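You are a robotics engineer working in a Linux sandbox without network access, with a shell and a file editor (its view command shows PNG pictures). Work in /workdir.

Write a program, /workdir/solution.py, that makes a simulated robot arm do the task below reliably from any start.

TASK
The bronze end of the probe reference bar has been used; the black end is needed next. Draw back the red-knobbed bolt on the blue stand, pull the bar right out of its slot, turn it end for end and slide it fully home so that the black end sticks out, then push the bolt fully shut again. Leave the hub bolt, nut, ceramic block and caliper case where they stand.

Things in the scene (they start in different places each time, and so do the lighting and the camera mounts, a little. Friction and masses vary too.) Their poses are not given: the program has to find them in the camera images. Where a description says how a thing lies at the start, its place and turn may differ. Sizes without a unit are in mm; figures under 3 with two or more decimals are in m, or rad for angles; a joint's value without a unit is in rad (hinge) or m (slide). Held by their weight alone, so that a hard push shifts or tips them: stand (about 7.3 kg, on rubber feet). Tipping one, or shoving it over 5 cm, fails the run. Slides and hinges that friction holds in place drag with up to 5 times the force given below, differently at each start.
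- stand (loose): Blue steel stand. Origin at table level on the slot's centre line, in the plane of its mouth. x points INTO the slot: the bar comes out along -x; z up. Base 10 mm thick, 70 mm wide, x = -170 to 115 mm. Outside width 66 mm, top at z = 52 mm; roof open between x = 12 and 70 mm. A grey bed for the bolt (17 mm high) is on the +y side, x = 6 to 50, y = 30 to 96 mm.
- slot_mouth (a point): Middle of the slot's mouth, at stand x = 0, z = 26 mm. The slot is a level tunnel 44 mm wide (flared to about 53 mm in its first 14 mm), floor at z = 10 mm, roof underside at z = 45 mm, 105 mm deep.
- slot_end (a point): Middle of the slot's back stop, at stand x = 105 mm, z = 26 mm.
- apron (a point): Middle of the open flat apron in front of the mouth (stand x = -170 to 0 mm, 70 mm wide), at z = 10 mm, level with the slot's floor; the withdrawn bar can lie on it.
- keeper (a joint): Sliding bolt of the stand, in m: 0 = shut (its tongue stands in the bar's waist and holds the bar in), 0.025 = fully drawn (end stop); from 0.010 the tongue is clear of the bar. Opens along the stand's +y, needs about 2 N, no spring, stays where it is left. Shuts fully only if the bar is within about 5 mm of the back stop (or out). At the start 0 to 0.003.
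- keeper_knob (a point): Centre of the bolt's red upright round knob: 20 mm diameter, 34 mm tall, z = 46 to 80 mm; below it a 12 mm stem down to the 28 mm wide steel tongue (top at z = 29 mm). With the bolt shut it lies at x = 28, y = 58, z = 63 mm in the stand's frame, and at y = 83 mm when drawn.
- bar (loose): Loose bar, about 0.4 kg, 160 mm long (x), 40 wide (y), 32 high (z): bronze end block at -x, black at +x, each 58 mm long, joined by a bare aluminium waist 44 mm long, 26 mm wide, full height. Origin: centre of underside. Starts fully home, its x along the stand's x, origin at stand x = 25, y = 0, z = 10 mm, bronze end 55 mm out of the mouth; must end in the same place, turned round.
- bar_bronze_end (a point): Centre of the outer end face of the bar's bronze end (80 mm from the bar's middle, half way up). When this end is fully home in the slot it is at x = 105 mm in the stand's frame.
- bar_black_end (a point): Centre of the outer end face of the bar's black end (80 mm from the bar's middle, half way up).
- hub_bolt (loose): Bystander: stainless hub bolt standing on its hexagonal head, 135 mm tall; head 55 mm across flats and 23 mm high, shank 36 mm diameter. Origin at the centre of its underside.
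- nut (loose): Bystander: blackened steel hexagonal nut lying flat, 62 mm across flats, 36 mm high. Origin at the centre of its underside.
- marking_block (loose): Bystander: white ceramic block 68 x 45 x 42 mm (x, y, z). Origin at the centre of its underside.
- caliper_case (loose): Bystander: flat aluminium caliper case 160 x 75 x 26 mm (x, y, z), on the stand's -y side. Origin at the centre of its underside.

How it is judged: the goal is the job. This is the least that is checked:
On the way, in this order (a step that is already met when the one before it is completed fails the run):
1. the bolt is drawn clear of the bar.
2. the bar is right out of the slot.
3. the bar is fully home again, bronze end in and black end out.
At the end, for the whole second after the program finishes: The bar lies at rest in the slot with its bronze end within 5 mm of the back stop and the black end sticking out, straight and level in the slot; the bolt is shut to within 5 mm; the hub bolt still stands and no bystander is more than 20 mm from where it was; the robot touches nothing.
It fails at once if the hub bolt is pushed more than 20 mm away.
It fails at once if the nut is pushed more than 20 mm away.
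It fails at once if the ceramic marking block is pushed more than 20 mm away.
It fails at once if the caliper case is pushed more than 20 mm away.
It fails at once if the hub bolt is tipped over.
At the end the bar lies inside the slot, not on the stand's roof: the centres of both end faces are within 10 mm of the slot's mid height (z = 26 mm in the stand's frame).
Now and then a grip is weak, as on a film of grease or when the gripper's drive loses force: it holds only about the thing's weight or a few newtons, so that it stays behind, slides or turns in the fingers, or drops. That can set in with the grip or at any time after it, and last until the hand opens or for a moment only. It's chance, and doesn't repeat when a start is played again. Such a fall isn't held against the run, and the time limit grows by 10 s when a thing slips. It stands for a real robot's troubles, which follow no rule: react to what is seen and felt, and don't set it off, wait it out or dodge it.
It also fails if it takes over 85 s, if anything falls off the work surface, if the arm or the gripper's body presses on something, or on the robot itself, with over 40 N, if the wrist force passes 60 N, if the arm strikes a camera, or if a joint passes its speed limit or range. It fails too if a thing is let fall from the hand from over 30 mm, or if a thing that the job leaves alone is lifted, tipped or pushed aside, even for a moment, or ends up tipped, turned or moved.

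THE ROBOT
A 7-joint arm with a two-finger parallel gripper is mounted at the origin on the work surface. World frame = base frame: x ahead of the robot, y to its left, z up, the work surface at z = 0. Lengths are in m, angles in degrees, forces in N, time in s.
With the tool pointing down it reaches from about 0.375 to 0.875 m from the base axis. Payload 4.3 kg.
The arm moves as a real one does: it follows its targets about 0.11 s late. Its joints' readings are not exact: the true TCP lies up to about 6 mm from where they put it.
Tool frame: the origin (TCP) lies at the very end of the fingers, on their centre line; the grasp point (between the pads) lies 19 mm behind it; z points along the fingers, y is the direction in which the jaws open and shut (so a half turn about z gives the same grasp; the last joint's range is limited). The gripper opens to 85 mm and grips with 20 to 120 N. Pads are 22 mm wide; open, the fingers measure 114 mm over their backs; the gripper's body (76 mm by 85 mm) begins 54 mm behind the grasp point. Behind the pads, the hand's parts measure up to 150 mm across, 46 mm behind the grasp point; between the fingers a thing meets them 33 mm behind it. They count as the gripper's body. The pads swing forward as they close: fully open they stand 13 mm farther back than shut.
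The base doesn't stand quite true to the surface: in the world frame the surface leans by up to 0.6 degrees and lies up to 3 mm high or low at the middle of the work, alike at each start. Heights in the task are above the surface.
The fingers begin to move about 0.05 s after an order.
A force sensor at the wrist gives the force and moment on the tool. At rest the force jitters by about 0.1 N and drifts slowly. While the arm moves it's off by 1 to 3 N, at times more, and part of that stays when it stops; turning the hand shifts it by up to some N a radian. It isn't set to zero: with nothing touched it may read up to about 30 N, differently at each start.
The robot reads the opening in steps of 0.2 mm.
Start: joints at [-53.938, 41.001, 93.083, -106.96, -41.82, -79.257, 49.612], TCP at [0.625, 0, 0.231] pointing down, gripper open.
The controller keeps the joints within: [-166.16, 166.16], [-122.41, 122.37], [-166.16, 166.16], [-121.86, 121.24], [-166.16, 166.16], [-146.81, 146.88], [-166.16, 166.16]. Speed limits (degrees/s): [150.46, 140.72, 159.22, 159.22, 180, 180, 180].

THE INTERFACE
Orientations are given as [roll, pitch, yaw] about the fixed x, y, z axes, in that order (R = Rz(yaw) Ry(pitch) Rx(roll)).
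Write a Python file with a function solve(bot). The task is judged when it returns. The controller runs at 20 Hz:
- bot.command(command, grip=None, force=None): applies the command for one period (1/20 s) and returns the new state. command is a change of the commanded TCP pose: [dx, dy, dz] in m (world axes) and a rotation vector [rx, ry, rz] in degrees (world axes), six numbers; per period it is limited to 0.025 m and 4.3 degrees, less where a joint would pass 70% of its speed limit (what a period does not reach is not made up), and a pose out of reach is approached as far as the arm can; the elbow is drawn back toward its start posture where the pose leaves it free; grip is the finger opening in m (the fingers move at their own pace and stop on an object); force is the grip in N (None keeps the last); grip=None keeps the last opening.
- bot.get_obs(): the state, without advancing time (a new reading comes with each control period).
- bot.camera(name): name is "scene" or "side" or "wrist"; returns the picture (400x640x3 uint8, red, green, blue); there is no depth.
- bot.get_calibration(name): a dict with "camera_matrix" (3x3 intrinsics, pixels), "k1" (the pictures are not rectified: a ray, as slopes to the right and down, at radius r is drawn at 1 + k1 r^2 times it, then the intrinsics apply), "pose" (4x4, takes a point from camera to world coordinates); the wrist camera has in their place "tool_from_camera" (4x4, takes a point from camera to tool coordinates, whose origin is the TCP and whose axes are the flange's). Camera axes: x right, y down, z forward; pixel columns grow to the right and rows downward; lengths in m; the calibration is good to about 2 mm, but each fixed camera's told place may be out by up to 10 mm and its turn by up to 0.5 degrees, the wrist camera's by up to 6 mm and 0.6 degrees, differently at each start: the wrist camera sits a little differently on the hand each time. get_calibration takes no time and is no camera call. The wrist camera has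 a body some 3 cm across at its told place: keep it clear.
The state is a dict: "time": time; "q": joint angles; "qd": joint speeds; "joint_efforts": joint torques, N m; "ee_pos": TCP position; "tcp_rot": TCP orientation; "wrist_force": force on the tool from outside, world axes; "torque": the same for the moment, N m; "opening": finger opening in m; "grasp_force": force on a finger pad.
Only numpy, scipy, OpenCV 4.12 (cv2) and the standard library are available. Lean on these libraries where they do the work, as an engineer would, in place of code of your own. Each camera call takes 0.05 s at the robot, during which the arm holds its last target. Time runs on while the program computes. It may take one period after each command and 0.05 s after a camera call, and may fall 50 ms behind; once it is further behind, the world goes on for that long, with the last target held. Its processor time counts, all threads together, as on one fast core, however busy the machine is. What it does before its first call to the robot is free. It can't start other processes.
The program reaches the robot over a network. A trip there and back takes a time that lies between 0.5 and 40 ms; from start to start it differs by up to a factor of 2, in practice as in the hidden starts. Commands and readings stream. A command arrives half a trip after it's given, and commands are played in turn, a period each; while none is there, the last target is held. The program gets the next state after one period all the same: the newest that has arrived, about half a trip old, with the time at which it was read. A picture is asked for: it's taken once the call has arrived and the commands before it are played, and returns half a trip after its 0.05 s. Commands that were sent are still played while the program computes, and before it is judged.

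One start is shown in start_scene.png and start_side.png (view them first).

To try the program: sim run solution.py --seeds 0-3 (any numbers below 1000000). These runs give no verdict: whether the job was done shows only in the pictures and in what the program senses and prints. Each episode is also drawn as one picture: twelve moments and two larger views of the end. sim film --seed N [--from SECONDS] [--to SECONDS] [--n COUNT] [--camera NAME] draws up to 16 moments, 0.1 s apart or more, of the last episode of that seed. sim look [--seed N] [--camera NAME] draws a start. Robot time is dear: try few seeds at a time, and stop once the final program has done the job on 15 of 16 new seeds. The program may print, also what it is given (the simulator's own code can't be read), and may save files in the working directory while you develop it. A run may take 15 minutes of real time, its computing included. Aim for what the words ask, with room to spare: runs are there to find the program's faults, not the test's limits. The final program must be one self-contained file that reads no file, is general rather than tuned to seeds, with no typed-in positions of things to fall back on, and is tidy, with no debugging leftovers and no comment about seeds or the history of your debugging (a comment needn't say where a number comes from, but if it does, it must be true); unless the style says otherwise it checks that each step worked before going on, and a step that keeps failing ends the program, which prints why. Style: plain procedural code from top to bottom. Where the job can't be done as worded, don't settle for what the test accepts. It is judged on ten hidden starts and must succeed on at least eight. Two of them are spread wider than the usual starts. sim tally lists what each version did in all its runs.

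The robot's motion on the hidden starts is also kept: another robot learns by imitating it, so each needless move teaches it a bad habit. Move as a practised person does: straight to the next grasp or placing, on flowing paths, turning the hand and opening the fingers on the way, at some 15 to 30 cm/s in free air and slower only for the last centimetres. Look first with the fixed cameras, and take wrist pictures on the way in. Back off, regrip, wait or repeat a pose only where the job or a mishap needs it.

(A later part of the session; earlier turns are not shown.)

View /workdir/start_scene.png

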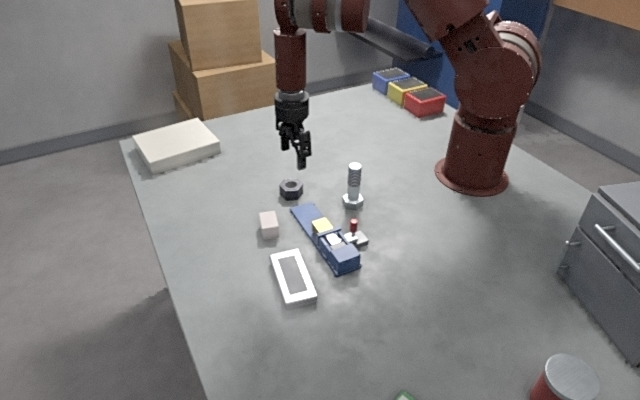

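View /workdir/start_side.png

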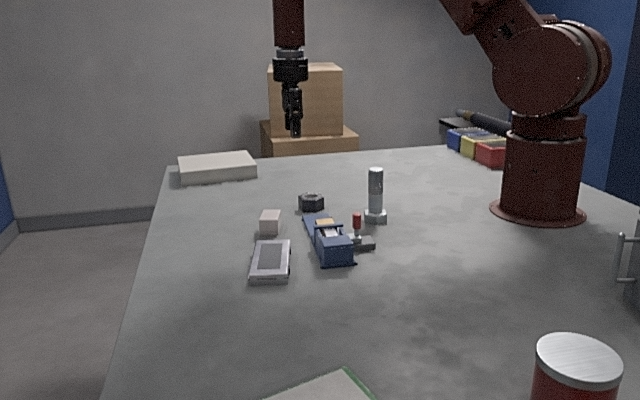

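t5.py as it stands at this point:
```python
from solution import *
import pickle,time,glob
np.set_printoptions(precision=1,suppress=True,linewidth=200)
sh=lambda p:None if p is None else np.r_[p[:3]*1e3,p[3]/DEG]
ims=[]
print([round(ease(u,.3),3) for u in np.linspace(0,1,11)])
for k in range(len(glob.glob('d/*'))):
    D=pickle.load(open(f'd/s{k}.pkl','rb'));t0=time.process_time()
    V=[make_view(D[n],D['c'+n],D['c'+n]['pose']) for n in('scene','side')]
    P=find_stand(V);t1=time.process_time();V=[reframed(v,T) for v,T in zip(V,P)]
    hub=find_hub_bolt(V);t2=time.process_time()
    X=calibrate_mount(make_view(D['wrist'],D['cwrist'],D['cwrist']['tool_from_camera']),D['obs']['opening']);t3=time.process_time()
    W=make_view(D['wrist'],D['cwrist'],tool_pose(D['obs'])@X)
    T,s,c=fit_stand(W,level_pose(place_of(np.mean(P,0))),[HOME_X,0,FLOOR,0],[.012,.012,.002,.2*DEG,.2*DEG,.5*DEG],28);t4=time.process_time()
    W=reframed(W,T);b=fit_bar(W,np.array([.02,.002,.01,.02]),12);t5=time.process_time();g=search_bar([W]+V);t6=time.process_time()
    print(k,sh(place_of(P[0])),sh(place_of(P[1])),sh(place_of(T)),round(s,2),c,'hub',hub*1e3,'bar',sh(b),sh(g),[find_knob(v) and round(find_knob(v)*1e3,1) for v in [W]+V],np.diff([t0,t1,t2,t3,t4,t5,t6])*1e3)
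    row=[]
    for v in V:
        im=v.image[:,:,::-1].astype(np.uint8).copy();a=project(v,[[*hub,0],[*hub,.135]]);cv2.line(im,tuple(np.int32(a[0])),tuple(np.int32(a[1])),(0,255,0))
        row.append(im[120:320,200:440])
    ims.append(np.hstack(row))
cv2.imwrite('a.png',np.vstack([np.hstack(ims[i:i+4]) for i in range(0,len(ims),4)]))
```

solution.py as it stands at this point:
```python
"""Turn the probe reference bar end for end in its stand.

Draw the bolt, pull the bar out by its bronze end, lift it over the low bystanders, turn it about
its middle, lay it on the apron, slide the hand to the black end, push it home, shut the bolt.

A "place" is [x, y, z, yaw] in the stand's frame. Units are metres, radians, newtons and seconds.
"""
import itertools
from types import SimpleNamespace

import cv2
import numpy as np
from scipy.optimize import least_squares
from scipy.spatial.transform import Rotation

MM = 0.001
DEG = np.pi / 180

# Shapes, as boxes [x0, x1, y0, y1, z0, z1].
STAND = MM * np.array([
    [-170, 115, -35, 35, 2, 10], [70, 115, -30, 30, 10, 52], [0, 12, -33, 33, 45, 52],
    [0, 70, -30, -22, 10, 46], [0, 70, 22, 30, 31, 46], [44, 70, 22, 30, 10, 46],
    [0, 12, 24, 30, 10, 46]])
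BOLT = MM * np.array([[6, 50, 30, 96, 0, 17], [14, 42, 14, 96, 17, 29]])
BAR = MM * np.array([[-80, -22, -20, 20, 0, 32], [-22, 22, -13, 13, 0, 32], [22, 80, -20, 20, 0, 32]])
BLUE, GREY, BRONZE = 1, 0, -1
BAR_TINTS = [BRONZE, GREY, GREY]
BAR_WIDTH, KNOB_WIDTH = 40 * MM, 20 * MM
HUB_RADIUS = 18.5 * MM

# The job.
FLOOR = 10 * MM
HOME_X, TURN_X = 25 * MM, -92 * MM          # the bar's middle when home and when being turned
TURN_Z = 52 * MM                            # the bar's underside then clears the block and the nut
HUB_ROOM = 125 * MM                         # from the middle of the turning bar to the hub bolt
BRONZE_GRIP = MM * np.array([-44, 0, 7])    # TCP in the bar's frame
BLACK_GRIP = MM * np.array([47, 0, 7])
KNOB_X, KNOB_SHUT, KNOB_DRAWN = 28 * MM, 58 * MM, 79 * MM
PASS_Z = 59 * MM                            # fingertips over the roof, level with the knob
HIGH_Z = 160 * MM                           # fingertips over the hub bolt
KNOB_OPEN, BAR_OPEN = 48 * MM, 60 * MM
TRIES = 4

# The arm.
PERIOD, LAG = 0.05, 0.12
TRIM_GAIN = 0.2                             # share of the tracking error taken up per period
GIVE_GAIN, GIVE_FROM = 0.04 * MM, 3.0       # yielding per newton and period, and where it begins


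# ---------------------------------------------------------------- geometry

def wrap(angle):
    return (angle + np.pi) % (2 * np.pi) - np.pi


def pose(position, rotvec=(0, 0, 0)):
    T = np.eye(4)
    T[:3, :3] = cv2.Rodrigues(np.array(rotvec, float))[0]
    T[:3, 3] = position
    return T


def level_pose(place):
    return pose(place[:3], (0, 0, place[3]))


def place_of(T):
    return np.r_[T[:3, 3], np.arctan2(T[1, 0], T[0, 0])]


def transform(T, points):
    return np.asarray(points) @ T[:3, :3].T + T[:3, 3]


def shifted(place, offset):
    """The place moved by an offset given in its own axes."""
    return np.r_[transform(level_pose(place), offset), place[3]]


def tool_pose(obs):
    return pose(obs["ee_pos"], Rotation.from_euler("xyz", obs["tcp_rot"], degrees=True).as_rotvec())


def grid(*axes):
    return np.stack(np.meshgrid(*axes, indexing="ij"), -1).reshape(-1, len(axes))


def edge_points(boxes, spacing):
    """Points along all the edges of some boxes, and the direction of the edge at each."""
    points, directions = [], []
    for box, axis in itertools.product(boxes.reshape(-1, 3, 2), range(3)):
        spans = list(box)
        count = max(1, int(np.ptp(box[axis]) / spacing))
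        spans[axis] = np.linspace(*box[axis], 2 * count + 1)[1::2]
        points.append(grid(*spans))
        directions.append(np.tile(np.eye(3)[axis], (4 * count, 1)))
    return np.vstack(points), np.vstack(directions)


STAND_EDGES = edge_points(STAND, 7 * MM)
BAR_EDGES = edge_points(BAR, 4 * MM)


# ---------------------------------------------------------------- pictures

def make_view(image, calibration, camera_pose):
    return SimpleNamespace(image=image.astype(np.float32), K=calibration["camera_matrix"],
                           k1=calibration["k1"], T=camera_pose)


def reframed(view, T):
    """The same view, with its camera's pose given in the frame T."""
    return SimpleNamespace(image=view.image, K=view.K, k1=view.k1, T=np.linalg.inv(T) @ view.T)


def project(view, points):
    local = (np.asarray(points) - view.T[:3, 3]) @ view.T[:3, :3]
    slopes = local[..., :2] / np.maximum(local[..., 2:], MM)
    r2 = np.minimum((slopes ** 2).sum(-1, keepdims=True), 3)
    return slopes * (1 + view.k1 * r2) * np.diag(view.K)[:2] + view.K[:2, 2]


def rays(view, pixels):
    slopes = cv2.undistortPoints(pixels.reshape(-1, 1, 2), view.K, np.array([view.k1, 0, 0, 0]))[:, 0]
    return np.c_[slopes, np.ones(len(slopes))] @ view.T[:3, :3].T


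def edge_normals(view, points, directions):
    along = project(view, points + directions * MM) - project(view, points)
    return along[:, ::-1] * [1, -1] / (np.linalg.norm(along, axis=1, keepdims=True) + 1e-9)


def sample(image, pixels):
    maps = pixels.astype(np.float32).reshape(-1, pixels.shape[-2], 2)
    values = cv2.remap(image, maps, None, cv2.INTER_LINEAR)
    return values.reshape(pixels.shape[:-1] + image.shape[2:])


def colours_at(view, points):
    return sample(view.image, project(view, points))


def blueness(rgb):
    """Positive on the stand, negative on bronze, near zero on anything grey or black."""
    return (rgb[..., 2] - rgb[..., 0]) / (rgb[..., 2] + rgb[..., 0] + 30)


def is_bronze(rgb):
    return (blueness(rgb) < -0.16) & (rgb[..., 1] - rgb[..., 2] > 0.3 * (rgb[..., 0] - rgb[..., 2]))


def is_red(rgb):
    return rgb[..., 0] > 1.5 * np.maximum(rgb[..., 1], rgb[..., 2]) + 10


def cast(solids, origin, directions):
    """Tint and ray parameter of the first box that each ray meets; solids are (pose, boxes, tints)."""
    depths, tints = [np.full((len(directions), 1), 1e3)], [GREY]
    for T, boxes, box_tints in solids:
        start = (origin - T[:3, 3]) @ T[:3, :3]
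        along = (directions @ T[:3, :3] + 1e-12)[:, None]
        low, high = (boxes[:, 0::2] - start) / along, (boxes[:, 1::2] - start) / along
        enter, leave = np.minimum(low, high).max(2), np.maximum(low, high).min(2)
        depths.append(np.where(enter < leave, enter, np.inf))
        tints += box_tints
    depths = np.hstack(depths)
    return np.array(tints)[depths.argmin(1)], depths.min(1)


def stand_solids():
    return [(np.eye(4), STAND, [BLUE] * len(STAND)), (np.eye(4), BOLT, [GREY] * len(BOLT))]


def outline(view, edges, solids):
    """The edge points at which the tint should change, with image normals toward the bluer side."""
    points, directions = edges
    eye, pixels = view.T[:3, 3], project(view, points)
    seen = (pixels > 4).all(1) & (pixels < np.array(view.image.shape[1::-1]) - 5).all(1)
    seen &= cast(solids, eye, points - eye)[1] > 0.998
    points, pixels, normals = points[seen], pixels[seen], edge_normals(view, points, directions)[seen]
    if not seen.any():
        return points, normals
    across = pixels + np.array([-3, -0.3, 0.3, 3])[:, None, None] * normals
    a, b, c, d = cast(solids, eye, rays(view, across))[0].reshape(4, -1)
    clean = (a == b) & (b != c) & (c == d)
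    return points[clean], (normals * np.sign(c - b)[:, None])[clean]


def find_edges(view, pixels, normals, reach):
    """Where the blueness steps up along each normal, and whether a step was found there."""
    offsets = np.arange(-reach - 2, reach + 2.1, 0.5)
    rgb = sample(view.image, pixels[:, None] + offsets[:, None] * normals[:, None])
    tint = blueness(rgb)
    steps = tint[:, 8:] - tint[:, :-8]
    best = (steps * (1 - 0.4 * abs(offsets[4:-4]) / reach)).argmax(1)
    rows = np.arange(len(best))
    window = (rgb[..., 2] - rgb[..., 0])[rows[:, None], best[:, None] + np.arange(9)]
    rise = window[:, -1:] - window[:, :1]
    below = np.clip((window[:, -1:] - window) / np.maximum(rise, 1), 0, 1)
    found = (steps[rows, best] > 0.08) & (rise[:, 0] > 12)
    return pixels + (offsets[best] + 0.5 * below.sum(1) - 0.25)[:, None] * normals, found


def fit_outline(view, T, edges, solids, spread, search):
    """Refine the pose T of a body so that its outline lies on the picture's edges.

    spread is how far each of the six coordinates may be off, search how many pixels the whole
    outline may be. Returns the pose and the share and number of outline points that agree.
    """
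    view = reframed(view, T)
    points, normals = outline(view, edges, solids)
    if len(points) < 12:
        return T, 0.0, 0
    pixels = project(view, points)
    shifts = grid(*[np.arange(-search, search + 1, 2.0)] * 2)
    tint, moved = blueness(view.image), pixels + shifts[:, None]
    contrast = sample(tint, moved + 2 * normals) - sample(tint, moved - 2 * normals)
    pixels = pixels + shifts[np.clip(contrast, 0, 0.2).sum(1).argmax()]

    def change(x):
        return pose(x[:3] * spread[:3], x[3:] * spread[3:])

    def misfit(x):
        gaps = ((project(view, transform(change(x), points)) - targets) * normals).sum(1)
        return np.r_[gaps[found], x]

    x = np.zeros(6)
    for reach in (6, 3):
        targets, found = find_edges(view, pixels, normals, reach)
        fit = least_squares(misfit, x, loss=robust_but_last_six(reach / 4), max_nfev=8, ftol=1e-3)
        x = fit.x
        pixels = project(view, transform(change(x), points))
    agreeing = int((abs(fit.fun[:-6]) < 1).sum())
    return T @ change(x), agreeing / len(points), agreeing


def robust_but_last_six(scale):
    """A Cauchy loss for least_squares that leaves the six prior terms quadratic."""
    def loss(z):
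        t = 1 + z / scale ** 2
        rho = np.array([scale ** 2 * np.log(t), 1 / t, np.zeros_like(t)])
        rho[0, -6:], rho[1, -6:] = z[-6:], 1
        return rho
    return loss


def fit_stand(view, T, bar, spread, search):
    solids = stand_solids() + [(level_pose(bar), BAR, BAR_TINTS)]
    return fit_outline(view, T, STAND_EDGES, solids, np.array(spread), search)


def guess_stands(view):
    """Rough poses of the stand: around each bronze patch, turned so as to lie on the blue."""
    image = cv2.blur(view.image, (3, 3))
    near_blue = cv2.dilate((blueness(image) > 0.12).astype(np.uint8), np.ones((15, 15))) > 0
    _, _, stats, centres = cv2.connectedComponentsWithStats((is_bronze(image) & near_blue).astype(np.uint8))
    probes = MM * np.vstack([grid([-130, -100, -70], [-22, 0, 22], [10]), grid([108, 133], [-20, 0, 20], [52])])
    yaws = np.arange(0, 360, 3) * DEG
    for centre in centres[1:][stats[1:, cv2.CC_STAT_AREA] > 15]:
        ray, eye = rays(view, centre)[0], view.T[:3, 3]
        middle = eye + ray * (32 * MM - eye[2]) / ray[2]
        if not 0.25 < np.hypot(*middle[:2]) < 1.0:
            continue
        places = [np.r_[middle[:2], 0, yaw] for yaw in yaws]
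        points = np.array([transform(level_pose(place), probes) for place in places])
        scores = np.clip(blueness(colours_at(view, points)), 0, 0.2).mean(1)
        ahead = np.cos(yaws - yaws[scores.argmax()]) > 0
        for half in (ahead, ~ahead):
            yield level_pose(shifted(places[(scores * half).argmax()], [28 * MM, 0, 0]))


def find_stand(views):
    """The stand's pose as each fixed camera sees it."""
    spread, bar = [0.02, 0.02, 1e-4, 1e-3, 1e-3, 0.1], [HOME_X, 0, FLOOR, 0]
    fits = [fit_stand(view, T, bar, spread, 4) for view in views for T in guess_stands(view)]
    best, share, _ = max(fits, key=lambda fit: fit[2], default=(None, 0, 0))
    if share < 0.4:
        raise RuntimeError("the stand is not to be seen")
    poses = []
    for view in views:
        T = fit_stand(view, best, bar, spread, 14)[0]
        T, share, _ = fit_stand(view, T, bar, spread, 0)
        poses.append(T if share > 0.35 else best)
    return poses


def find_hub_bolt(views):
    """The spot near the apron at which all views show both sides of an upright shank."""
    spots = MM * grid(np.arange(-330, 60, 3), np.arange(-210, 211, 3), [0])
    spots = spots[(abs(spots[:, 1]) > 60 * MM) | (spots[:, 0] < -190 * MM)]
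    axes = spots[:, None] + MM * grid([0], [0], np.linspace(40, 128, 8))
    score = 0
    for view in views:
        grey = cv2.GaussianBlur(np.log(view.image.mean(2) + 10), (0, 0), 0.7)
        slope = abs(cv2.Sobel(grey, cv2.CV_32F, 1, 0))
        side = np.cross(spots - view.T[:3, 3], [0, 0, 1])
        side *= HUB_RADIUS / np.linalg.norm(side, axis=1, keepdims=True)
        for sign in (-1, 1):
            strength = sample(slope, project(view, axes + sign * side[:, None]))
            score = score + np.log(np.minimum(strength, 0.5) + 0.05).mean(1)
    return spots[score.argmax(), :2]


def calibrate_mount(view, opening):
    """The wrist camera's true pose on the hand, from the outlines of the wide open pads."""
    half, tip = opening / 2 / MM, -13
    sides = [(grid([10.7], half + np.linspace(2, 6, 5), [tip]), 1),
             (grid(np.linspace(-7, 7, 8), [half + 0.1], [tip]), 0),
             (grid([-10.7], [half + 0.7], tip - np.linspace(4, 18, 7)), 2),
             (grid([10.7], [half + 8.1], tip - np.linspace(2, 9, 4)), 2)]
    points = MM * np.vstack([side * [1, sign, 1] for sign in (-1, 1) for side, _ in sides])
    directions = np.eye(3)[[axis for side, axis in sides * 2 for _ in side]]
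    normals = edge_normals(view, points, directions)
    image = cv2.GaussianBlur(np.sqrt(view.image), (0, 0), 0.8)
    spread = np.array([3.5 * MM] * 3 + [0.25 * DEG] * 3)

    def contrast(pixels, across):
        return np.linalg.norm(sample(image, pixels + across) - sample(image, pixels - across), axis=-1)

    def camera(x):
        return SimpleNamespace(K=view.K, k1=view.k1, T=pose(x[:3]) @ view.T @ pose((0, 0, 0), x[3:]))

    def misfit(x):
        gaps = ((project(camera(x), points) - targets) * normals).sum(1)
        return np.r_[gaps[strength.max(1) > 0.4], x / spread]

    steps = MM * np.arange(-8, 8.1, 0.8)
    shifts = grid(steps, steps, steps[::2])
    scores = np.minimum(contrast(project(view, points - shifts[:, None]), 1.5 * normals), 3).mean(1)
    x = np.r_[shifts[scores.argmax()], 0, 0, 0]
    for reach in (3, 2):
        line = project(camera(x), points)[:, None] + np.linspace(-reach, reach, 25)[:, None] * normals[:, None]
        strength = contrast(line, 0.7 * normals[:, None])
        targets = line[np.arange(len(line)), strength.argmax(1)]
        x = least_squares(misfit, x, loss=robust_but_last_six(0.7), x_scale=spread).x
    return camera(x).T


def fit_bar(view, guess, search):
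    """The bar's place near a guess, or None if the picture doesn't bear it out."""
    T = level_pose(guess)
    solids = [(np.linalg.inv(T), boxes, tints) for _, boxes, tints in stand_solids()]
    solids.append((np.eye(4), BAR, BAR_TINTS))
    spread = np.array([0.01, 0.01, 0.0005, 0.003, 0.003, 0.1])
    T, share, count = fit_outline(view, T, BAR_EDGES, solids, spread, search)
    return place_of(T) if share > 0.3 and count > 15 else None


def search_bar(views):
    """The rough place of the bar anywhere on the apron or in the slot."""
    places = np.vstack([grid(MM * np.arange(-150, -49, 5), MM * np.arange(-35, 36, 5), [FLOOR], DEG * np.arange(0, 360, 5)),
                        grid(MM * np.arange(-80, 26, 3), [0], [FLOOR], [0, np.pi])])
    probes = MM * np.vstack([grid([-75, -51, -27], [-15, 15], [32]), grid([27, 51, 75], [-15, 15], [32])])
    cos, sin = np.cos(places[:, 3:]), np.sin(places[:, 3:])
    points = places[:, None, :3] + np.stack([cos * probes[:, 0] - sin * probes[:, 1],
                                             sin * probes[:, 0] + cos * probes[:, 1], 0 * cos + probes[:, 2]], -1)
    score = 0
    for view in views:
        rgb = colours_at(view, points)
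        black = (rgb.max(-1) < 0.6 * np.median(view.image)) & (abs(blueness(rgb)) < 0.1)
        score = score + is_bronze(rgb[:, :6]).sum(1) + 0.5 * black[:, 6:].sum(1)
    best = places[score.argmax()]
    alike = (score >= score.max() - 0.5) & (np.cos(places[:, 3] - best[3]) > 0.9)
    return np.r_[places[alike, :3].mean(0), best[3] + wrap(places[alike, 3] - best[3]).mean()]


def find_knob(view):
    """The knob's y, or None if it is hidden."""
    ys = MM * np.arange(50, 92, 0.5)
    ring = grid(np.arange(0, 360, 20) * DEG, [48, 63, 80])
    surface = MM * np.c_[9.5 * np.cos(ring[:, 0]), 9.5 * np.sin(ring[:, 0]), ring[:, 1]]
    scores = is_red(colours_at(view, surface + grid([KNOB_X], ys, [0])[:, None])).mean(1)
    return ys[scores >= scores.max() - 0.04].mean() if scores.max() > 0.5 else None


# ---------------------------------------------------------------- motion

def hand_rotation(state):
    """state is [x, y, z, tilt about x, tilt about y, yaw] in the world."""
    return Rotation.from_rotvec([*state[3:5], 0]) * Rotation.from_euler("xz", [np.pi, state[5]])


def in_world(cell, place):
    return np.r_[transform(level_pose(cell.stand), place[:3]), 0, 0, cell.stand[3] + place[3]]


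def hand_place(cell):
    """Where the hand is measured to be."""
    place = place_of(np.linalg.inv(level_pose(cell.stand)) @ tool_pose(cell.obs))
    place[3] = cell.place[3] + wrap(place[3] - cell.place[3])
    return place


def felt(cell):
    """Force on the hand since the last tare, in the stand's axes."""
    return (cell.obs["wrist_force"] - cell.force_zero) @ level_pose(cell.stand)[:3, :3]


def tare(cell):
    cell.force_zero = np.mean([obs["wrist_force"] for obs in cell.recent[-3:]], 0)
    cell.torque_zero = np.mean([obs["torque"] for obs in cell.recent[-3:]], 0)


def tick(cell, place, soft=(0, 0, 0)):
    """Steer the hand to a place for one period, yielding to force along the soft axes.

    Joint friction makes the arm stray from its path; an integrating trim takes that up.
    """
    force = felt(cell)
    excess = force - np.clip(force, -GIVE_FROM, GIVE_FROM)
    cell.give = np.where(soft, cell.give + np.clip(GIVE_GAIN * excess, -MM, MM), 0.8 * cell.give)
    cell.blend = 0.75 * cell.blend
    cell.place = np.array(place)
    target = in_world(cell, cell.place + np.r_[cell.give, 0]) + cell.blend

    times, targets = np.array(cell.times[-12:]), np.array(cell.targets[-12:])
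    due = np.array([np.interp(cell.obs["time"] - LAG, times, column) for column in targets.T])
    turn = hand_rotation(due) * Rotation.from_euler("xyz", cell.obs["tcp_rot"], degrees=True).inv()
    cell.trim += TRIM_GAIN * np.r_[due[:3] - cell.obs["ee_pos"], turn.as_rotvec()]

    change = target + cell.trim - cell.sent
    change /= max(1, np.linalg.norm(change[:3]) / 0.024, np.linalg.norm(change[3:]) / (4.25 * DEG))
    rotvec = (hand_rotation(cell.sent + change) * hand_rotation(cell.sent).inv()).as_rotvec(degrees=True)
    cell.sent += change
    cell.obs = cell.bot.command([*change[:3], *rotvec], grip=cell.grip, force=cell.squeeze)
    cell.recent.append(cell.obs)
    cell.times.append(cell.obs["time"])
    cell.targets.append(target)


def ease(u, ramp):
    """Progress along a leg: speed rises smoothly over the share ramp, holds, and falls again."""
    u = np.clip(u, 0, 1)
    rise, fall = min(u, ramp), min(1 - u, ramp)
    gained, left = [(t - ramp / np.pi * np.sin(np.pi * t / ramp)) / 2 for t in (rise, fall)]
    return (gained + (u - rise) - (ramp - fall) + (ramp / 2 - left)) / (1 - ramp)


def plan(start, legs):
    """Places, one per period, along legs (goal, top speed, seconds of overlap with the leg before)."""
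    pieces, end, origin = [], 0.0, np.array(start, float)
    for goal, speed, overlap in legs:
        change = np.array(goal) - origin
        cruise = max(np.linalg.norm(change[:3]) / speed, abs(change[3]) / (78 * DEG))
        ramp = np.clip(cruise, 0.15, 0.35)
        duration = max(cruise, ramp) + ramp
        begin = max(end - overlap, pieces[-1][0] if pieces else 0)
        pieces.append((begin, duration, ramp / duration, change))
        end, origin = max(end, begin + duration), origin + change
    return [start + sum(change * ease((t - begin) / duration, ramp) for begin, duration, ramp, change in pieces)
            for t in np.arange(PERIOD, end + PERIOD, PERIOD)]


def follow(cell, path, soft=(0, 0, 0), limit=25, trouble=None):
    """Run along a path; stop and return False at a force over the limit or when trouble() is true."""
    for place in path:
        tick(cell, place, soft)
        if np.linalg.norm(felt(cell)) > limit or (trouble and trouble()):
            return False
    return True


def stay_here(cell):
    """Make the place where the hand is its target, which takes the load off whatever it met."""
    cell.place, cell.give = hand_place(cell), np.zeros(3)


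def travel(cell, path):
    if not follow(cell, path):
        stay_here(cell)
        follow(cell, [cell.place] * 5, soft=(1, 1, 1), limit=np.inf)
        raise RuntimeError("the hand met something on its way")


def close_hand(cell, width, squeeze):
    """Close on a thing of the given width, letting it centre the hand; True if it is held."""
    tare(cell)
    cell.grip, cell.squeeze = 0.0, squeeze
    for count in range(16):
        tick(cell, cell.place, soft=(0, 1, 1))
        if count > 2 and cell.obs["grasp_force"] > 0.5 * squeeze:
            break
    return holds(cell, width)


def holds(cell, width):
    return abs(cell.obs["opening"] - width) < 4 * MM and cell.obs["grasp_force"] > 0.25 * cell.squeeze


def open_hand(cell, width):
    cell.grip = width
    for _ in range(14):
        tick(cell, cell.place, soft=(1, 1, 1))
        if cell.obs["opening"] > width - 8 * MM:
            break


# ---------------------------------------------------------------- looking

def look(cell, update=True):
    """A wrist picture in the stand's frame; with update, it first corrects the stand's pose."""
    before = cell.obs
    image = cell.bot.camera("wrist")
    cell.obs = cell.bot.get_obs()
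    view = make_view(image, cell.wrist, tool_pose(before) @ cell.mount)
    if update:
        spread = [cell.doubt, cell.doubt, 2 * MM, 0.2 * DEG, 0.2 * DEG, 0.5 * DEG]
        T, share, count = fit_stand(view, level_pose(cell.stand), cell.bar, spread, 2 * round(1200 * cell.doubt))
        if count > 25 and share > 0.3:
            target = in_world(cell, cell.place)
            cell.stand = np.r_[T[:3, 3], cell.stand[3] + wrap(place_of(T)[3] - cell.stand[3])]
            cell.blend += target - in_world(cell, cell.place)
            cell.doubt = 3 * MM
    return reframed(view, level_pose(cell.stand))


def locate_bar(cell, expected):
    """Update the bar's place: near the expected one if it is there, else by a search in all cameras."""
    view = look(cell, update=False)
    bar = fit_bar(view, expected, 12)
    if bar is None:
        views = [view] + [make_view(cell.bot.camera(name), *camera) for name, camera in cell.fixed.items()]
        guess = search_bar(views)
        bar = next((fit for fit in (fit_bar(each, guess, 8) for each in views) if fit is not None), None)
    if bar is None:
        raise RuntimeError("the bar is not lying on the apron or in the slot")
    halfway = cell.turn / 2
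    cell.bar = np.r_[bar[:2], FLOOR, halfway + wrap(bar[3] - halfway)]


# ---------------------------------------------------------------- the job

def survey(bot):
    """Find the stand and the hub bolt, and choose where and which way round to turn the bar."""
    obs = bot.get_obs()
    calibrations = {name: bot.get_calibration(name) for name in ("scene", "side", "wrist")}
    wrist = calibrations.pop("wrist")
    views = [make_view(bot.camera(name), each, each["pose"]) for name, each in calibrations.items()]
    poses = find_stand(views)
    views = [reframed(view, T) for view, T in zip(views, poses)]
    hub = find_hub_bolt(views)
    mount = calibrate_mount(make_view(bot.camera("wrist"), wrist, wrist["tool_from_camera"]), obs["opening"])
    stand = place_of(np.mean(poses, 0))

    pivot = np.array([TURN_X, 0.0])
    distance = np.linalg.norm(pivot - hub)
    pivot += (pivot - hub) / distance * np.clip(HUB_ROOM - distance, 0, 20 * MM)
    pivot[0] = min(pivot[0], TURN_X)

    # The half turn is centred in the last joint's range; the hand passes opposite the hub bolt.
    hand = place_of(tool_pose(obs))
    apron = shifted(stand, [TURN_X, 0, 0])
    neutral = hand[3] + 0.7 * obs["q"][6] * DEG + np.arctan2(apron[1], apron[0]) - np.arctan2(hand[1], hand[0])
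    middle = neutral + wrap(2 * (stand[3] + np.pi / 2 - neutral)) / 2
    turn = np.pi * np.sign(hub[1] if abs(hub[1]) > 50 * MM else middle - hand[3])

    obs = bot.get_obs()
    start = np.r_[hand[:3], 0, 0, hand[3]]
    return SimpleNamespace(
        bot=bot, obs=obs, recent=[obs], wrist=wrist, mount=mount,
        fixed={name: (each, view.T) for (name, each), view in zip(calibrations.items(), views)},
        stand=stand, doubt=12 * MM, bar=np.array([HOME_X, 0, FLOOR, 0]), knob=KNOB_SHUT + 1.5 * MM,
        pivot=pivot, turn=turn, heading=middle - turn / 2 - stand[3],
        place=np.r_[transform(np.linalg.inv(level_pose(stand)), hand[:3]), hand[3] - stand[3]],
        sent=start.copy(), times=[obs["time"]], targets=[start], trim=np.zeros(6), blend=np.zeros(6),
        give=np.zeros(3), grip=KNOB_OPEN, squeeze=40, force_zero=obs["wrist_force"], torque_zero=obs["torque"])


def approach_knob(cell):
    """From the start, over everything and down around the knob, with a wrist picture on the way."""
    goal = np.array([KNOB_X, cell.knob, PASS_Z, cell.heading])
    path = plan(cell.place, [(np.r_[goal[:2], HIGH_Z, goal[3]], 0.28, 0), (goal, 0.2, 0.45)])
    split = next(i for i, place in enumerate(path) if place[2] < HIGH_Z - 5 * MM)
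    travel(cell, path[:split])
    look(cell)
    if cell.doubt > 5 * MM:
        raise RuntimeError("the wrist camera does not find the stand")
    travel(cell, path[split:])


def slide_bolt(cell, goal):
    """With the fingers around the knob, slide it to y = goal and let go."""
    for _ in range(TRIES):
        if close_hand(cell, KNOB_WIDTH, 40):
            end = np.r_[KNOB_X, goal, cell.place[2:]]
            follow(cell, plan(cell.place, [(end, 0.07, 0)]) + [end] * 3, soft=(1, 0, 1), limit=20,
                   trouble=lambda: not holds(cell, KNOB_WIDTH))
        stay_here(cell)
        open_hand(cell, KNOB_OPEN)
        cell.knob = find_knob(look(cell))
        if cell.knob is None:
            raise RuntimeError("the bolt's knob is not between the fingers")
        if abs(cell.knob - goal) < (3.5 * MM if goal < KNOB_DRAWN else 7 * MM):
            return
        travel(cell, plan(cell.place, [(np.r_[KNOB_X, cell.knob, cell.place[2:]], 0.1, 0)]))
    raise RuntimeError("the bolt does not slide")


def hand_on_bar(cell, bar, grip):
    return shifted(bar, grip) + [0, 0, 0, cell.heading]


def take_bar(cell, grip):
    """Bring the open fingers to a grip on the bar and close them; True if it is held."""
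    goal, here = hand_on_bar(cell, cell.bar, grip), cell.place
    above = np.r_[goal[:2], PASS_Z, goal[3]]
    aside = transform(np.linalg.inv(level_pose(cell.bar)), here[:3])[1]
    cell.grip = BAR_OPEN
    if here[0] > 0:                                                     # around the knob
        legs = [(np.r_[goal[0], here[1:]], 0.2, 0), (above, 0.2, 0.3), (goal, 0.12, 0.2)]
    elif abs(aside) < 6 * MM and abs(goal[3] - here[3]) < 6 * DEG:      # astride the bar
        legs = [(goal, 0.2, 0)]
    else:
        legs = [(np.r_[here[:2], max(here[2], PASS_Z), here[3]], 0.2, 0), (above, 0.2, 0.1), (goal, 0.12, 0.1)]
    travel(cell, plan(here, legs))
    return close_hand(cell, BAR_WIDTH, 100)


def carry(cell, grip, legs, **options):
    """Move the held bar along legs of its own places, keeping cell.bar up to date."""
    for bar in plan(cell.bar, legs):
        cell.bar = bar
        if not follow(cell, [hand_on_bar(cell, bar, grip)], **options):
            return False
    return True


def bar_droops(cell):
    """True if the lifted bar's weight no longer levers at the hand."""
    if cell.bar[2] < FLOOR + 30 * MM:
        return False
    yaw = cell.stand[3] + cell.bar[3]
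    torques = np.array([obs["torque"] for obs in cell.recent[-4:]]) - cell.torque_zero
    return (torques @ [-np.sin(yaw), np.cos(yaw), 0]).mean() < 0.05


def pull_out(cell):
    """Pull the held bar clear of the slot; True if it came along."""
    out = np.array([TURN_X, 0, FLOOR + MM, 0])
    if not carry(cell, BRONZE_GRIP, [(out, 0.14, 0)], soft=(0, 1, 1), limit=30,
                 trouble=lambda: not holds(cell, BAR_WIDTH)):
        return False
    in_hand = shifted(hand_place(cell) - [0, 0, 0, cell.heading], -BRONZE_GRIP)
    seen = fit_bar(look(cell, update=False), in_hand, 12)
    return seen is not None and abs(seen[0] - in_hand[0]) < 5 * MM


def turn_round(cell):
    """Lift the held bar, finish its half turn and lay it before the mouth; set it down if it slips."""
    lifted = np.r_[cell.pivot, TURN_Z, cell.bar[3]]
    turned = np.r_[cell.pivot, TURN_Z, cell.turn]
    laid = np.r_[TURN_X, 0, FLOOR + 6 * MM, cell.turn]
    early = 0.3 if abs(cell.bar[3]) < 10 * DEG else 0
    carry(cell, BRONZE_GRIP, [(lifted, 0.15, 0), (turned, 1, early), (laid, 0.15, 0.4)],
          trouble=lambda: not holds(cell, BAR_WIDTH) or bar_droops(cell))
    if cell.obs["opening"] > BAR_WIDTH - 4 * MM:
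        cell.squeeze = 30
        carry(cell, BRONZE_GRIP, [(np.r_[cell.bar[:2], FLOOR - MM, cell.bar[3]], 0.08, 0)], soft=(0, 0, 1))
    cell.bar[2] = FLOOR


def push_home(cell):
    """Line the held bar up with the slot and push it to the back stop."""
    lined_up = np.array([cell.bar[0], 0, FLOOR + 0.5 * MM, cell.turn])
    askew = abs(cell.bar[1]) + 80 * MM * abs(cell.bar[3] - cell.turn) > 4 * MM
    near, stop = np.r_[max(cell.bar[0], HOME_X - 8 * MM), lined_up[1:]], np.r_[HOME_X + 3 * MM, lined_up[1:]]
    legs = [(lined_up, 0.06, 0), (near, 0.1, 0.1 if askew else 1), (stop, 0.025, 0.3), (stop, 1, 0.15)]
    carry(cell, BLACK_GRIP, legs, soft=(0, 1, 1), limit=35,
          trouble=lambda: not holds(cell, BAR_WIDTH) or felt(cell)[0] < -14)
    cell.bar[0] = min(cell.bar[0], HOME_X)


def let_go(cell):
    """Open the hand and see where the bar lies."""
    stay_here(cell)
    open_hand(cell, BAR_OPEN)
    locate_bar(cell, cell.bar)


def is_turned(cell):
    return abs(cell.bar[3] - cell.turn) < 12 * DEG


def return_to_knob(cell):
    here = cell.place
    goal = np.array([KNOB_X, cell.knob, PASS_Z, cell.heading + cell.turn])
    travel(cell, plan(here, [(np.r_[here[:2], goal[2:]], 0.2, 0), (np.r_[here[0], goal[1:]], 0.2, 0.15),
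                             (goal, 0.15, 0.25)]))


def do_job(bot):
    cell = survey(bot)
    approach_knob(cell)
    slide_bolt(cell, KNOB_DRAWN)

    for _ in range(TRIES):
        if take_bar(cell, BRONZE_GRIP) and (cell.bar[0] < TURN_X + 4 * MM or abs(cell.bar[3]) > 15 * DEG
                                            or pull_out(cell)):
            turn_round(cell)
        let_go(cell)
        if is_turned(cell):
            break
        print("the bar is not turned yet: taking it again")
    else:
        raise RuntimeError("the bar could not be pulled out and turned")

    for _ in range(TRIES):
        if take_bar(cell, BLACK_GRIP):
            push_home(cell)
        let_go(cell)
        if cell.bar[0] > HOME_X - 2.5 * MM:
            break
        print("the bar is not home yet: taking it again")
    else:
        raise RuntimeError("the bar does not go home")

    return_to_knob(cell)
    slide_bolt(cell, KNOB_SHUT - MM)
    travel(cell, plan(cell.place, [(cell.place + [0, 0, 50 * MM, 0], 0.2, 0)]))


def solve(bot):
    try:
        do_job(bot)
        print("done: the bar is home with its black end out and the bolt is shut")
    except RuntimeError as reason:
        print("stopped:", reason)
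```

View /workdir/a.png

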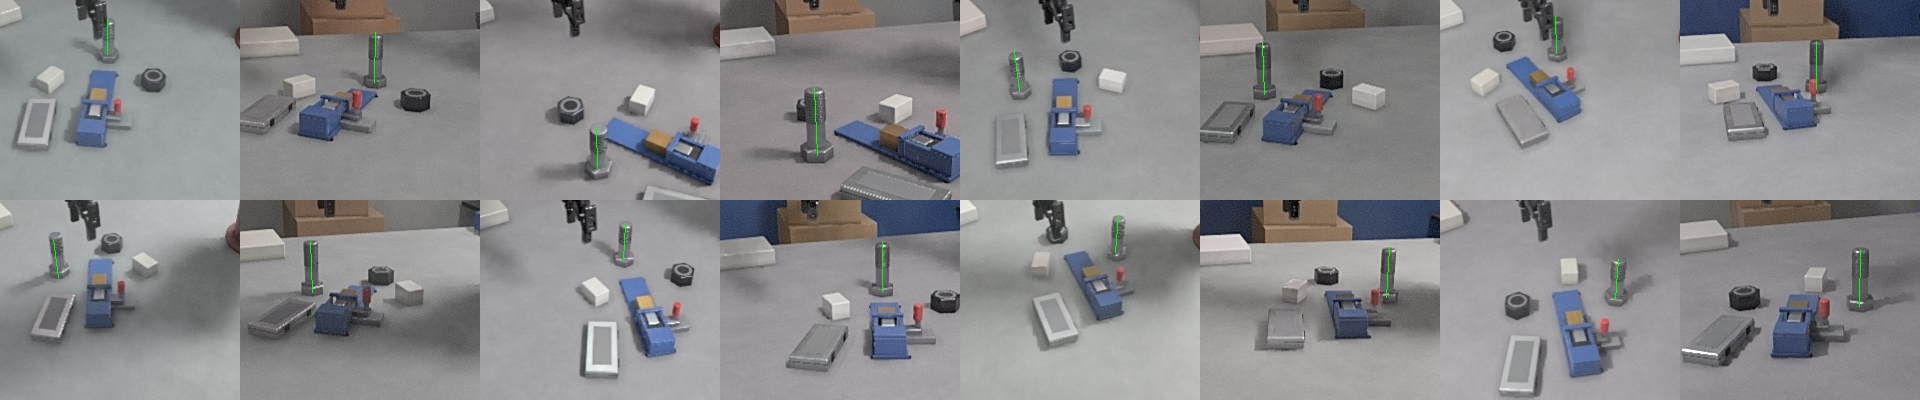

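```bash
cd /workdir; cat > t6.py <<'E'
from solution import *
import pickle
np.set_printoptions(precision=2,suppress=True,linewidth=200)
ims=[]
for k in (0,3,4):
    D=pickle.load(open(f'd/s{k}.pkl','rb'))
    V=[make_view(D[n],D['c'+n],D['c'+n]['pose']) for n in('scene','side')]
    for v in V:
        for T in guess_stands(v):
            f=fit_stand(v,T,[HOME_X,0,FLOOR,0],[0.02, 0.02, 1e-4, 1e-3, 1e-3, 0.1],4);print(k,place_of(T)*[1e3,1e3,1e3,57.3],place_of(f[0])*[1e3,1e3,1e3,57.3],f[1:])
    if k==4:break
    P=find_stand(V)
    X=calibrate_mount(make_view(D['wrist'],D['cwrist'],D['cwrist']['tool_from_camera']),D['obs']['opening'])
    W=make_view(D['wrist'],D['cwrist'],tool_pose(D['obs'])@X)
    T,s,c=fit_stand(W,level_pose(place_of(np.mean(P,0))),[HOME_X,0,FLOOR,0],[.012,.012,.002,.2*DEG,.2*DEG,.5*DEG],28);print(T)
    W=reframed(W,T);im=cv2.resize(D['wrist'][:,:,::-1],None,fx=4,fy=4)
    Tb=level_pose([.025,0,.01,0]);vb=reframed(W,Tb)
    p,n=outline(vb,BAR_EDGES,[(np.linalg.inv(Tb),b,t) for _,b,t in stand_solids()]+[(np.eye(4),BAR,BAR_TINTS)])
    for u,m in zip(project(vb,p),n):cv2.line(im,tuple(np.int32(u*4+2)),tuple(np.int32(u*4+2+m*8)),(0,255,0))
    ring = grid(np.arange(0, 360, 20) * DEG, [48, 63, 80])
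    S=MM*np.c_[28+9.5 * np.cos(ring[:, 0]), 59+9.5 * np.sin(ring[:, 0]), ring[:, 1]]
    for u in project(W,S):cv2.circle(im,tuple(np.int32(u*4+2)),1,(0,255,0))
    print(colours_at(W,S)[::9])
    ims.append(im[300:1250,600:1800])
cv2.imwrite('a.png',np.vstack(ims))
E
python3 t6.py
```

View /workdir/a.png

```text
0 [-200.14 -573.51    0.    165.01] [-240.84 -555.26    0.    163.89] (0.19298245614035087, 22)
0 [-160.38 -605.71    0.    -63.  ] [-191.57 -637.06    0.    -56.98] (0.3826086956521739, 44)
0 [618.66  18.28   0.    57.  ] [626.35  29.79  -0.    56.46] (0.8968253968253969, 113)
0 [ 586.95  -27.86    0.   -126.01] [ 596.29  -16.14   -0.   -124.29] (0.6165413533834586, 82)
0 [ -86.12 -543.03    0.     81.01] [ -97.31 -539.12    0.     81.29] (0.2345679012345679, 19)
0 [ -93.43 -598.53    0.    -96.01] [ -76.24 -592.52   -0.   -108.52] (0.2087912087912088, 19)
[[ 0.53 -0.85 -0.    0.64]
 [ 0.85  0.53 -0.    0.04]
 [ 0.    0.    1.   -0.  ]
 [ 0.    0.    0.    1.  ]]
[[112.61  88.27  88.77]
 [197.93 102.01 101.01]
 [119.48  70.23  68.35]
 [149.85 136.88 135.88]
 [ 94.1   77.9   78.88]
 [203.21 189.83 190.62]]
3 [-164.94 -556.44    0.    138.01] [-197.56 -580.44    0.    132.43] (0.2608695652173913, 30)
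3 [-132.74 -600.76    0.    -66.  ] [-170.03 -634.3     0.    -59.73] (0.3893805309734513, 44)
3 [590.47 -52.75   0.    93.01] [591.05 -37.86  -0.    95.27] (0.9918032786885246, 121)
3 [ 593.4  -108.67    0.    -87.01] [595.98 -92.98  -0.   -84.49] (0.4380165289256198, 53)
3 [ 283.21 -816.3     0.      3.  ] [ 283.62 -824.14    0.      2.8 ] (0.1282051282051282, 15)
3 [ 248.   -790.72    0.    105.01] [ 195.5  -862.4     0.01  111.53] (0.19101123595505617, 17)
3 [-123.15 -592.66    0.     87.01] [-138.24 -591.75    0.     85.57] (0.18823529411764706, 16)
3 [-124.61 -648.62    0.    -90.01] [-146.37 -693.42    0.01  -88.82] (0.22727272727272727, 20)
[[-0.11 -0.99 -0.    0.59]
 [ 0.99 -0.11 -0.   -0.03]
 [ 0.   -0.    1.   -0.  ]
 [ 0.    0.    0.    1.  ]]
[[157.68 115.96 117.04]
 [161.5   62.24  62.89]
 [105.68  48.25  49.9 ]
 [ 82.11  64.86  66.73]
 [111.79  86.82  89.82]
 [129.99  98.79 100.79]]
4 [-121.85 -580.43    0.     81.01] [-128.78 -633.61    0.     73.34] (0.3137254901960784, 32)
4 [-124.76 -636.05    0.    -87.01] [-158.41 -652.93    0.    -90.58] (0.19047619047619047, 20)
4 [569.44 -39.51   0.    63.  ] [577.31 -24.79   0.    61.82] (0.859504132231405, 104)
4 [ 542.73  -88.7     0.   -120.01] [ 551.21  -72.76    0.   -118.93] (0.6830601092896175, 125)
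4 [ -92.63 -557.62    0.     87.01] [-102.86 -555.15    0.     83.02] (0.20454545454545456, 18)
4 [ -97.02 -613.43    0.    -96.01] [-108.38 -605.06   -0.    -94.5 ] (0.15053763440860216, 14)
```

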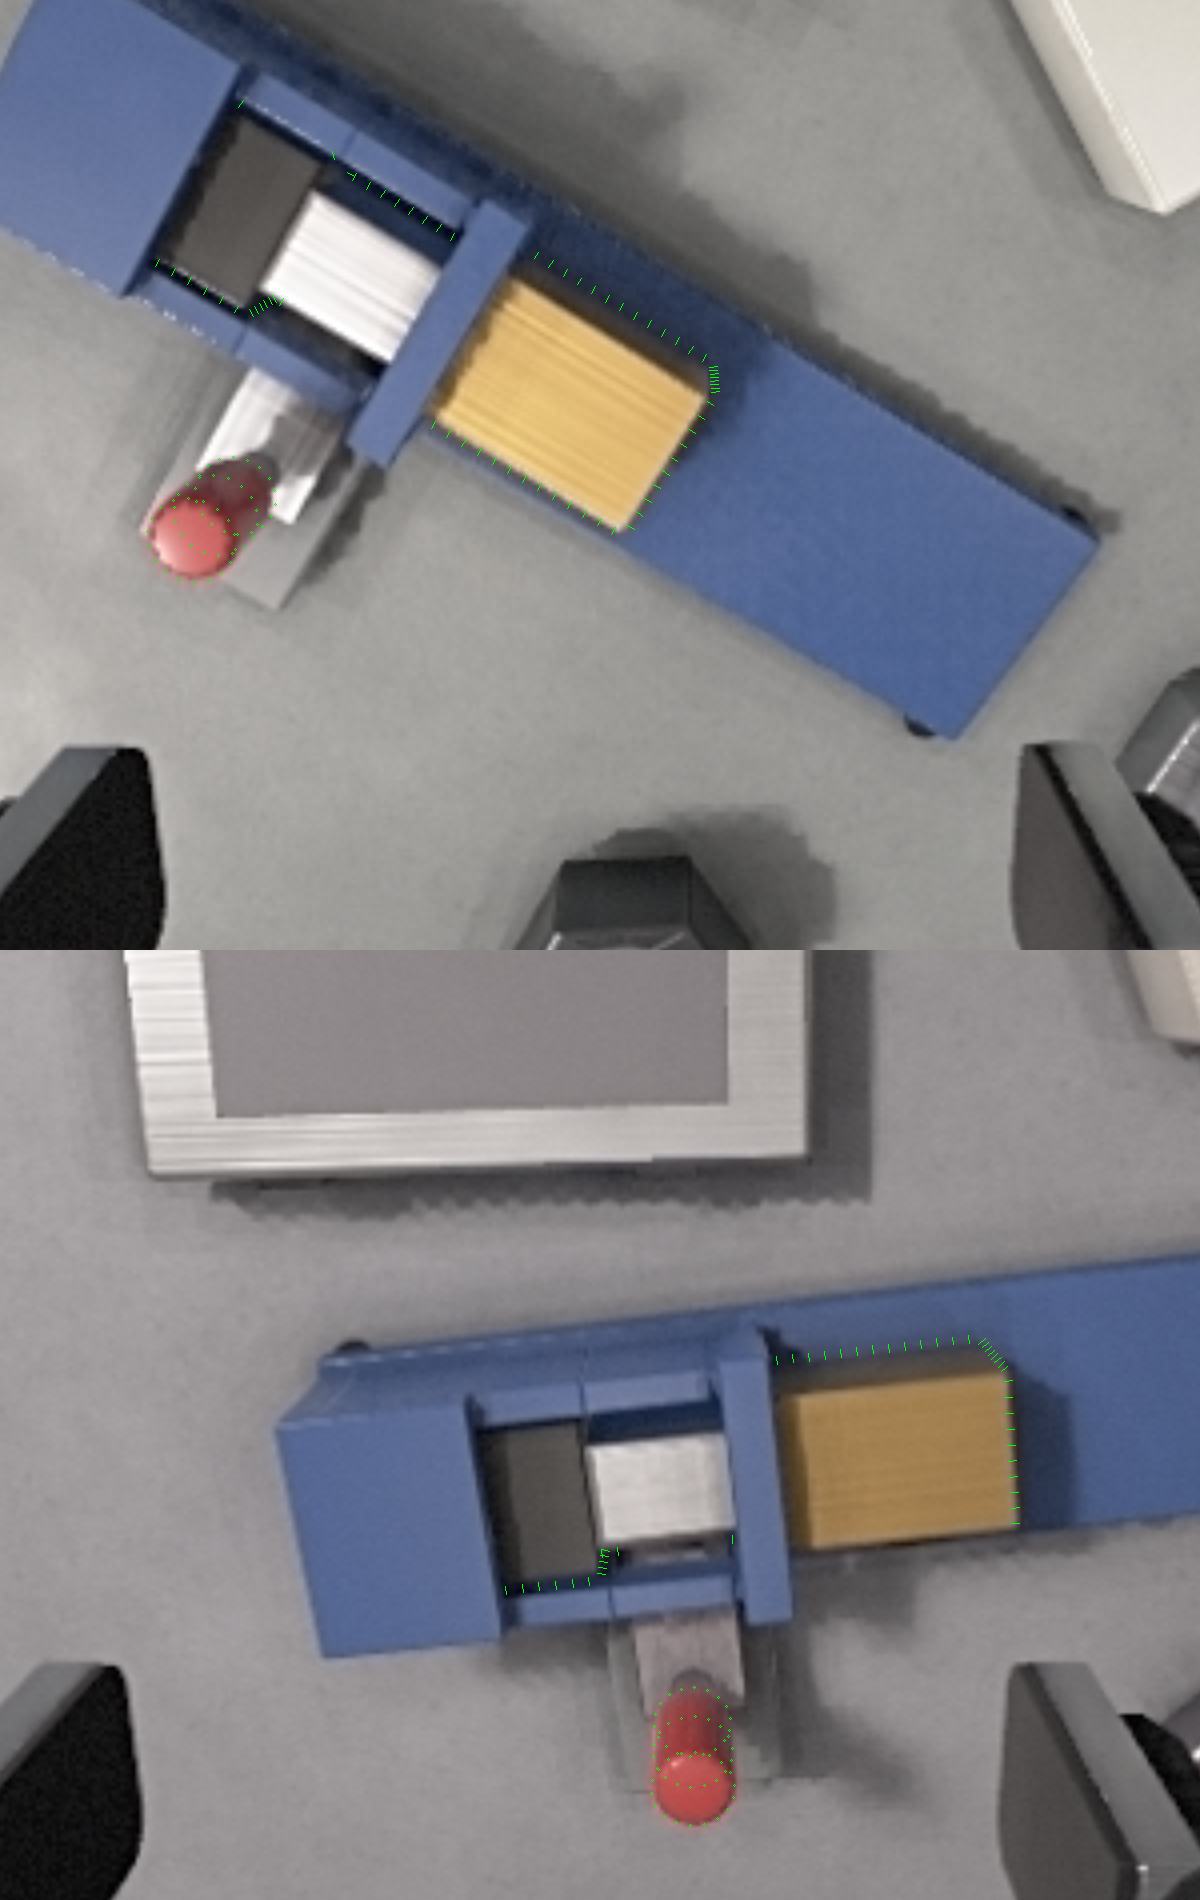

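```bash
cd /workdir; cat > ed.py <<'E'
def sub(a,b,fn='solution.py'):
    s=open(fn).read();assert s.count(a)==1,(s.count(a),a);open(fn,'w').write(s.replace(a,b))
def fun(name,new,fn='solution.py'):
    s=open(fn).read();a=s.index('def '+name+'(');b=s.find('\n\n\n',a);b=len(s)-1 if b<0 else b
    open(fn,'w').write(s[:a]+new.strip('\n')+s[b:])
E
python3 - <<'E'
from ed import *
sub('''BAR = MM * np.array([[-80, -22, -20, 20, 0, 32], [-22, 22, -13, 13, 0, 32], [22, 80, -20, 20, 0, 32]])
BLUE, GREY, BRONZE = 1, 0, -1
BAR_TINTS = [BRONZE, GREY, GREY]
''','''BAR = MM * np.array([[-80, -22, -20, 20, 31.9, 32], [-80, -22, -20, 20, 0, 31.9],
                     [-22, 22, -13, 13, 0, 32], [22, 80, -20, 20, 0, 32]])
BLUE, GREY, BRONZE = 1, 0, -1
BAR_TINTS = [BRONZE, GREY, GREY, GREY]      # the bronze's sides mirror the stand: only its top is yellow
''')
sub("BAR_EDGES = edge_points(BAR, 4 * MM)","BAR_EDGES = edge_points(BAR, 3 * MM)\nBAR_TOP_EDGES = [each[BAR_EDGES[0][:, 2] > 31.99 * MM] for each in BAR_EDGES]")
sub("fit_outline(view, T, BAR_EDGES,","fit_outline(view, T, BAR_TOP_EDGES,")
fun('is_red','''
def redness(rgb):
    """From 0 on grey, blue and bronze to 1 on the knob."""
    r, g, b = np.moveaxis(rgb, -1, 0)
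    return np.clip(5 * (r - g - abs(g - b)) / (r + g + 30), 0, 1)
''')
fun('guess_stands','''
def guess_stands(view):
    """The likeliest rough poses of the stand: it is swung about each bronze or red patch beside blue."""
    image = cv2.blur(view.image, (3, 3))
    near_blue = cv2.dilate((blueness(image) > 0.12).astype(np.uint8), np.ones((31, 31))) > 0
    knob = np.array([KNOB_X, KNOB_SHUT, 63 * MM])
    blue = MM * np.vstack([grid([-160, -130, -100], [-22, 0, 22], [10]), grid([80, 105], [-20, 0, 20], [52])])
    yaws = np.arange(0, 360, 3) * DEG
    guesses = []
    for mask, landmark in ((is_bronze(image), MM * np.array([-28, 0, 38])), (redness(image) > 0.7, knob)):
        _, _, stats, centres = cv2.connectedComponentsWithStats((mask & near_blue).astype(np.uint8))
        for centre in centres[1:][stats[1:, cv2.CC_STAT_AREA] > 12]:
            ray, eye = rays(view, centre)[0], view.T[:3, 3]
            spot = eye + ray * (landmark[2] - eye[2]) / ray[2]
            if not 0.25 < np.hypot(*spot[:2]) < 1.0:
                continue
            places = np.c_[np.tile(spot, (len(yaws), 1)), yaws]
            rgb = colours_at(view, spread_over(places, np.vstack([blue, knob]) - landmark))
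            scores = np.clip(5 * blueness(rgb[:, :-1]), 0, 1).mean(1) + 0.5 * redness(rgb[:, -1])
            guesses.append((scores.max(), level_pose(shifted(places[scores.argmax()], -landmark))))
    return [T for _, T in sorted(guesses, key=lambda guess: -guess[0])[:2]]
''')
sub('''def tool_pose(obs):''','''def spread_over(places, points):
    """The points of a body, for each of many places of that body."""
    turned = np.exp(1j * places[:, 3:]) * (points[:, 0] + 1j * points[:, 1])
    return places[:, None, :3] + np.stack(np.broadcast_arrays(turned.real, turned.imag, points[:, 2]), -1)


def tool_pose(obs):''')
sub("key=lambda fit: fit[2]","key=lambda fit: fit[1]")
fun('search_bar','''
def search_bar(views, yaw):
    """The rough place of the bar anywhere on the apron or in the slot, within 60 degrees of a yaw."""
    places = np.vstack([
        grid(MM * np.arange(-140, -49, 4), MM * np.arange(-36, 37, 4), [FLOOR], yaw + DEG * np.arange(-60, 61, 4)),
        grid(MM * np.arange(-80, 26, 2), [0], [FLOOR], [np.pi * round(yaw / np.pi)])])
    points = spread_over(places, MM * grid([-76, -51, -26, 26, 51, 76], [-16, 16], [32]))
    x = points[..., 0]
    open_to_view = (x < -2 * MM) | ((x > 15 * MM) & (x < 65 * MM))
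    score = 0
    for view in views:
        rgb = colours_at(view, points)
        black = (rgb.max(-1) < 0.7 * np.median(view.image)) & (abs(blueness(rgb)) < 0.1)
        votes = np.c_[is_bronze(rgb[:, :6]), 0.5 * black[:, 6:]] - (blueness(rgb) > 0.15)
        score = score + np.where(open_to_view, votes, 0.25).sum(1)
    best = places[score.argmax()]
    near_best = np.linalg.norm(places - best, axis=1) < 0.15
    return places[near_best & (score >= score.max() - 0.5)].mean(0)
''')
sub("search_bar(views)\n","search_bar(views, expected[3])\n")
sub("[48, 63, 80])","[62, 71, 80])")
sub("is_red(colours_at(view, surface","redness(colours_at(view, surface")
E
sed -i 's/search_bar(\[W\]+V)/search_bar([W]+V,.3)/; s/round(find_knob(v)\*1e3,1)/float(round(find_knob(v)*1e3,1))/' t5.py; OMP_NUM_THREADS=1 python3 t5.py
```

```text
[np.float64(0.0), np.float64(0.012), np.float64(0.084), np.float64(0.214), np.float64(0.357), np.float64(0.5), np.float64(0.643), np.float64(0.786), np.float64(0.916), np.float64(0.988), np.float64(1.0)]
0 [626.5  29.7  -0.   56.4] [640.3  48.1  -0.   57.3] [635.3  41.6  -0.9  57.8] 0.89 132 hub [-249.    3.] bar [24.  -0.2 10.2  0.6] [22.  0. 10.  0.] [58.0, 61.0, 56.2] [108.4  66.5  60.2  15.7   8.7  82.3]
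1 [506.  260.1  -0.  121.2] [499.1 259.8  -0.  120.1] [491.9 264.8   0.4 122.1] 0.6 68 hub [-123. -120.] bar [21.4  0.4 10.3  0.8] [20.  0. 10.  0.] [None, 58.2, 59.0] [99.1 62.5 48.4 13.9  9.  83.3]
2 [646.6  64.8  -0.   61.9] [657.6  62.   -0.   62.1] [646.1  53.6   0.5  63. ] 0.81 115 hub [-126. -126.] bar [23.2 -0.6 10.2  0.4] [20.  0. 10.  0.] [59.8, 60.5, 60.5] [95.6 62.4 41.6 15.6  8.6 80.8]
3 [590.9 -38.1  -0.   95.8] [582.2 -55.6   0.   95. ] [586.2 -33.4  -1.   96.5] 0.9 120 hub [-135.  123.] bar [22.7 -1.2 10.   1. ] [20.  0. 10.  0.] [57.0, 59.2, 60.0] [96.9 60.4 41.  15.7  8.2 80.8]
4 [577.3 -25.2   0.   61.3] [590.9  -9.9  -0.   61.4] [585.6  -9.6  -1.   62.4] 0.77 100 hub [-117. -120.] bar [23.3 -2.4 10.  -0.4] [21.  0. 10.  0.] [59.2, 60.8, None] [104.8  64.5  45.3  15.1   9.1  81.1]
5 [489.7 105.9  -0.   75.5] [492.2 123.2  -0.   75.2] [486.4 121.   -0.7  76. ] 0.68 92 hub [-267.    0.] bar [23.4 -1.5 10.1  0.6] [20.  0. 10.  0.] [None, 61.2, 60.5] [93.9 60.5 46.6 14.9  8.5 76.5]
6 [504.3  -1.1  -0.   81.8] [491.5   5.   -0.   80.9] [494.    3.9  -0.7  82.3] 0.57 77 hub [-135.  123.] bar [23.6  2.2 10.1  1.8] [20.  0. 10.  0.] [55.5, 59.7, 60.5] [94.8 60.7 45.7 15.3  7.7 84.5]
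7 [583.4 140.5  -0.   70.9] [598.3 137.4  -0.   71. ] [589.4 139.9   0.2  72.2] 0.88 119 hub [-120.  129.] bar [23.5  0.4 10.3 -0.3] [20.  0. 10.  0.] [57.8, 58.5, 59.2] [99.5 67.8 48.5 15.9 12.3 80. ]
```

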